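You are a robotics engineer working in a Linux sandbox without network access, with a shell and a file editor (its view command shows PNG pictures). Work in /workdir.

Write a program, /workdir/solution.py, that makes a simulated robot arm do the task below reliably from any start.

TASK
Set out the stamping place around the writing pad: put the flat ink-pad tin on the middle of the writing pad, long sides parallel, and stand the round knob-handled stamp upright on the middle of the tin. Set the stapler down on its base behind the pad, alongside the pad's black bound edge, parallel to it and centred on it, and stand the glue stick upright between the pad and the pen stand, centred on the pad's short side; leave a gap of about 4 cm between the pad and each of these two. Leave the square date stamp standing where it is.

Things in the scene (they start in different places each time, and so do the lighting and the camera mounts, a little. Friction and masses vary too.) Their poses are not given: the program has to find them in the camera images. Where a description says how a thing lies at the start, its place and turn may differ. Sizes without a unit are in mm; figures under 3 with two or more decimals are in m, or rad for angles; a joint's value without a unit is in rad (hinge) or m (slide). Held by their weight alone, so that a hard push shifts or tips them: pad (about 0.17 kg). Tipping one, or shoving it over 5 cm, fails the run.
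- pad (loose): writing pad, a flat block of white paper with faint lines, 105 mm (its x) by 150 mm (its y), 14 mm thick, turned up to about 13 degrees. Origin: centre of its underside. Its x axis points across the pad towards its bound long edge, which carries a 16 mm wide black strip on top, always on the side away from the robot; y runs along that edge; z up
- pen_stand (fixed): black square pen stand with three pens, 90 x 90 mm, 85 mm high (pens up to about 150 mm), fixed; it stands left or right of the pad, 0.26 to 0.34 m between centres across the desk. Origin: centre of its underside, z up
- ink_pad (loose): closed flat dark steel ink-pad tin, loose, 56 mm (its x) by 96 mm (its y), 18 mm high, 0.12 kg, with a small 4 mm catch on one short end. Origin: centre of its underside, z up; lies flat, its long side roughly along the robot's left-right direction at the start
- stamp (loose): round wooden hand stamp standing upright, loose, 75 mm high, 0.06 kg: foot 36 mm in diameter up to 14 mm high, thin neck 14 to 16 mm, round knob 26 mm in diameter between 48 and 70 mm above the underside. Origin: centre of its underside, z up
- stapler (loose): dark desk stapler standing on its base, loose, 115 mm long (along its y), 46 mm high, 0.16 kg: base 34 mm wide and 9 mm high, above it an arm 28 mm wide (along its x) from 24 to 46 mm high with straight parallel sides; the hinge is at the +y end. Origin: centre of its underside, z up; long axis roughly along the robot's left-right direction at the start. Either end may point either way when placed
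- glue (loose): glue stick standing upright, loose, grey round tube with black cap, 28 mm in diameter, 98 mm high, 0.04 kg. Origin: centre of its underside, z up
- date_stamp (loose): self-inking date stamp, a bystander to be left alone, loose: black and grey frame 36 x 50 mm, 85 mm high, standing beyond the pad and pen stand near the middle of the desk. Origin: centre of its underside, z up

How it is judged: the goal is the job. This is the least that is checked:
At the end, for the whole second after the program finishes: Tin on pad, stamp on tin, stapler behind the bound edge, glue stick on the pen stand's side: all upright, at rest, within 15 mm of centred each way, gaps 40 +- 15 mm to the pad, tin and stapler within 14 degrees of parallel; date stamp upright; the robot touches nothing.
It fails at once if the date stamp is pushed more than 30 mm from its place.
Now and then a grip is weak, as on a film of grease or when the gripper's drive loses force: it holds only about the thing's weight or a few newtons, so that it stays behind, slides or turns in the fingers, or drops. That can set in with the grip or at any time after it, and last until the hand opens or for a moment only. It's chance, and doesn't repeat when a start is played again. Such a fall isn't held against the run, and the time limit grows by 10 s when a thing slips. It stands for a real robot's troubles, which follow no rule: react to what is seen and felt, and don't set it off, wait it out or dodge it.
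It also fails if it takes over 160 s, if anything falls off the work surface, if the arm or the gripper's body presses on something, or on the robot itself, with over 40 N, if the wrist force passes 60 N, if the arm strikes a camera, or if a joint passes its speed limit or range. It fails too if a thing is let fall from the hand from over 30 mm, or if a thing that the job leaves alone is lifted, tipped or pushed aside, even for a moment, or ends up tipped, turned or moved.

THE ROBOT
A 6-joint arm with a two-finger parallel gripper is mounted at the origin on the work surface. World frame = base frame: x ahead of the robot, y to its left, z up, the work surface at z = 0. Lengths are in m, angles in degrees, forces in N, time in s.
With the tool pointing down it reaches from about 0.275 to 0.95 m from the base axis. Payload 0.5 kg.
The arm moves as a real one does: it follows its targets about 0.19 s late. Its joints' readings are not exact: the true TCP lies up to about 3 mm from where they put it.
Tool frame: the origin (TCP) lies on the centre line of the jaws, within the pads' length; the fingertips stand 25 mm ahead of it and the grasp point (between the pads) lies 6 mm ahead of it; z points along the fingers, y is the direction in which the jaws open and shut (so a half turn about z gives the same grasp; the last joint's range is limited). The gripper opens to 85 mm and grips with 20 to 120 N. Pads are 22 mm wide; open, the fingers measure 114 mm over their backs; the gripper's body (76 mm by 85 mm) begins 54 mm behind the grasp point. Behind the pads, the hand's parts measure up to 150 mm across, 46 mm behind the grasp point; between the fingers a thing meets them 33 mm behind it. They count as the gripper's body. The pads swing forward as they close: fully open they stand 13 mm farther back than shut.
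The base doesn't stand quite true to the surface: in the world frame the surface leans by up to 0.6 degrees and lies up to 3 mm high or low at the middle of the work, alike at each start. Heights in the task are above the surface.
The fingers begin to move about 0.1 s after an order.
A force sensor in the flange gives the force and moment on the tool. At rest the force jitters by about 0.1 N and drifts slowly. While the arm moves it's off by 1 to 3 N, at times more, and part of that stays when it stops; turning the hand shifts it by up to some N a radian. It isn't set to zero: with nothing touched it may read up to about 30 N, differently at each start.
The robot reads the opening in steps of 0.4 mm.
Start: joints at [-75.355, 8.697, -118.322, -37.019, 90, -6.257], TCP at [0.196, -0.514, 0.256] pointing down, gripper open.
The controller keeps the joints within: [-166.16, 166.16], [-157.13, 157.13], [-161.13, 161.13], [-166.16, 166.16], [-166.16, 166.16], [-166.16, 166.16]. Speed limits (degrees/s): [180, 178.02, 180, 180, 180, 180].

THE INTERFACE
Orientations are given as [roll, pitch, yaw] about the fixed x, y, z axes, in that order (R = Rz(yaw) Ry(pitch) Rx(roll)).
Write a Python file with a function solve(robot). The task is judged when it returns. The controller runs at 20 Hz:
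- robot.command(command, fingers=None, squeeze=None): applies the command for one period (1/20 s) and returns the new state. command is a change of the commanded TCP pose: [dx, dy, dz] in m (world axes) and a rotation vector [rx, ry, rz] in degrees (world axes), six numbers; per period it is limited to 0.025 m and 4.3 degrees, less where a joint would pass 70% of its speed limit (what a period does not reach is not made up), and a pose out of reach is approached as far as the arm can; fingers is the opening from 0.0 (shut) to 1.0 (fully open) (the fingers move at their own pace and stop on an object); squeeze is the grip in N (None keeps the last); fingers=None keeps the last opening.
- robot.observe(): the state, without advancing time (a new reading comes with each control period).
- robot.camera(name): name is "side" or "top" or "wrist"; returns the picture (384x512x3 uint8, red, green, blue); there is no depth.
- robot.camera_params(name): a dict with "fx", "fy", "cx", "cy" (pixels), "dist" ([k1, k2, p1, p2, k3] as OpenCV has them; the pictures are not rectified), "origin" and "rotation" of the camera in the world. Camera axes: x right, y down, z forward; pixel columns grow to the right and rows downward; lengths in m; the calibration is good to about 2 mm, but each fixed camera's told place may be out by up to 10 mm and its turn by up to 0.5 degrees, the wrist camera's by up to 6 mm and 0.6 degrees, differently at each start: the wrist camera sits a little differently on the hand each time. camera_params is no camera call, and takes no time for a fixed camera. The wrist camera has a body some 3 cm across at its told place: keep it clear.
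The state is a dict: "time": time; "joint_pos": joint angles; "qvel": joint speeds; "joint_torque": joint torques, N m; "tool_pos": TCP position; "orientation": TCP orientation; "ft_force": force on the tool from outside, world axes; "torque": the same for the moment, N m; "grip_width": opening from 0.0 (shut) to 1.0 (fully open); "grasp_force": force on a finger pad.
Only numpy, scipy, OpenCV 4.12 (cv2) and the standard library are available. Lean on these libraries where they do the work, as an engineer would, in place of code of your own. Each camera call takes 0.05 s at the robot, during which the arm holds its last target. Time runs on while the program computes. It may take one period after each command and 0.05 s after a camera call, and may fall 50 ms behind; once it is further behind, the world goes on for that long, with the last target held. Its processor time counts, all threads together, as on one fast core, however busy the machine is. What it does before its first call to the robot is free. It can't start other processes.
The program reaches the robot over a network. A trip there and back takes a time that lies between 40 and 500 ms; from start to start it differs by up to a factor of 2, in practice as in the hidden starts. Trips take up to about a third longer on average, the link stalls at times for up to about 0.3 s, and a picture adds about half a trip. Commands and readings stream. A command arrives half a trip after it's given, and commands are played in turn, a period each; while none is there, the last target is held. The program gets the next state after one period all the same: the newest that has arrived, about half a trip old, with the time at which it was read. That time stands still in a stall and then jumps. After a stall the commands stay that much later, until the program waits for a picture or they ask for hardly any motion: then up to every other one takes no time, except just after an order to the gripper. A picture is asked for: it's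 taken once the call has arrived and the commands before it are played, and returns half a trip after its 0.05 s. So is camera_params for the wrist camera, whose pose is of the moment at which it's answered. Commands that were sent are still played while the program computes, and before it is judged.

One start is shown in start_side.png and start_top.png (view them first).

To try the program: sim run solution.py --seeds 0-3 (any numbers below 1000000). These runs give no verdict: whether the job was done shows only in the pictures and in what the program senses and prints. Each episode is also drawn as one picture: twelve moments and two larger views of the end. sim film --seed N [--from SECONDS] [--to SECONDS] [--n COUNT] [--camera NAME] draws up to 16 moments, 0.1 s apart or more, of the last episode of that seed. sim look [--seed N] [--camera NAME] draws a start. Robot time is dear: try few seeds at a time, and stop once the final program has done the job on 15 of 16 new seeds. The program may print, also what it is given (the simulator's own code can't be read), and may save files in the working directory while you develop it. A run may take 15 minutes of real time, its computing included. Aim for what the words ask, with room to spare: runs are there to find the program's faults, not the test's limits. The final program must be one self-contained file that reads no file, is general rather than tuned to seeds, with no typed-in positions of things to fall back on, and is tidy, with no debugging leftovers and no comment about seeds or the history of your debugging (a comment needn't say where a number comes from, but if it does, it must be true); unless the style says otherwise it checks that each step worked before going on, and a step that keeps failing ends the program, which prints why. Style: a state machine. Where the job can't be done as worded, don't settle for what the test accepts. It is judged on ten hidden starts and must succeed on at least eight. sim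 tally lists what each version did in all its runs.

View /workdir/start_side.png

View /workdir/start_top.png

```bash
cd /workdir; ls -la; sim --help; for c in run film look tally; do sim $c --help; done; nproc; python3 -V
```

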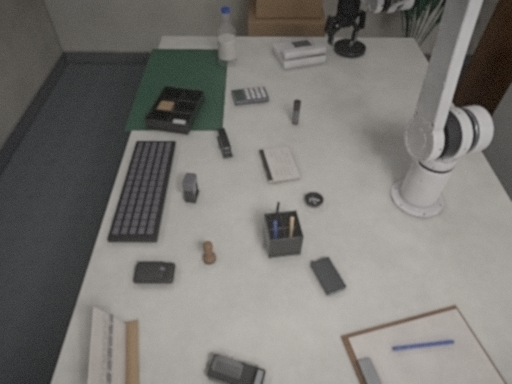

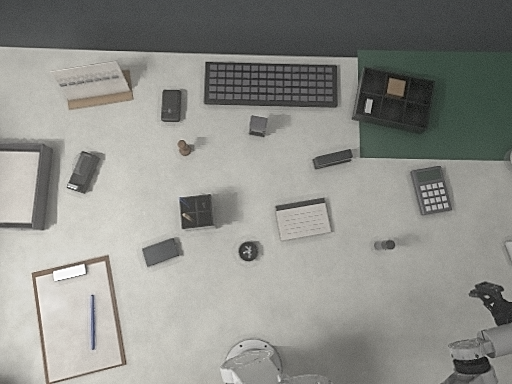

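```text
total 532
drwxr-xr-x  3 agent agent   4096 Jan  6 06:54 .
drwxr-xr-x 23 root  root    4096 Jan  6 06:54 ..
drwxr-xr-x  2 agent agent   4096 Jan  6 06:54 pics
-rw-r--r--  1 agent agent 249489 Jan  1  1970 start_side.png
-rw-r--r--  1 agent agent 279643 Jan  1  1970 start_top.png
usage: sim [-h] {run,look,film,tally} ...

positional arguments:
  {run,look,film,tally}

options:
  -h, --help            show this help message and exit
usage: sim run [-h] [--seeds SEEDS] [--film] program

positional arguments:
  program

options:
  -h, --help     show this help message and exit
  --seeds SEEDS
  --film
usage: sim film [-h] [--seed SEED] [--from START] [--to STOP] [--n N]
                [--camera CAMERA]

options:
  -h, --help       show this help message and exit
  --seed SEED
  --from START
  --to STOP
  --n N
  --camera CAMERA
usage: sim look [-h] [--seed SEED] [--camera CAMERA]

options:
  -h, --help       show this help message and exit
  --seed SEED
  --camera CAMERA
usage: sim tally [-h] [program]

positional arguments:
  program

options:
  -h, --help  show this help message and exit
4
Python 3.13.15
```

```bash
cd /workdir; for s in 0 1 2 3 4 5; do sim look --seed $s --camera top; done; sim look --seed 0 --camera wrist; sim look --seed 0; ls pics; python3 -c "import cv2,scipy,matplotlib;print(cv2.__version__,scipy.__version__)"; pip list 2>/dev/null
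```

```text
picture: /workdir/pics/look_1.png
picture: /workdir/pics/look_2.png
picture: /workdir/pics/look_3.png
picture: /workdir/pics/look_4.png
picture: /workdir/pics/look_5.png
picture: /workdir/pics/look_6.png
picture: /workdir/pics/look_7.png
picture: /workdir/pics/look_8.png
look_1.png
look_2.png
look_3.png
look_4.png
look_5.png
look_6.png
look_7.png
look_8.png
Traceback (most recent call last):
  File "<string>", line 1, in <module>
    import cv2,scipy,matplotlib;print(cv2.__version__,scipy.__version__)
    ^^^^^^^^^^^^^^^^^^^^^^^^^^^
ModuleNotFoundError: No module named 'matplotlib'
```

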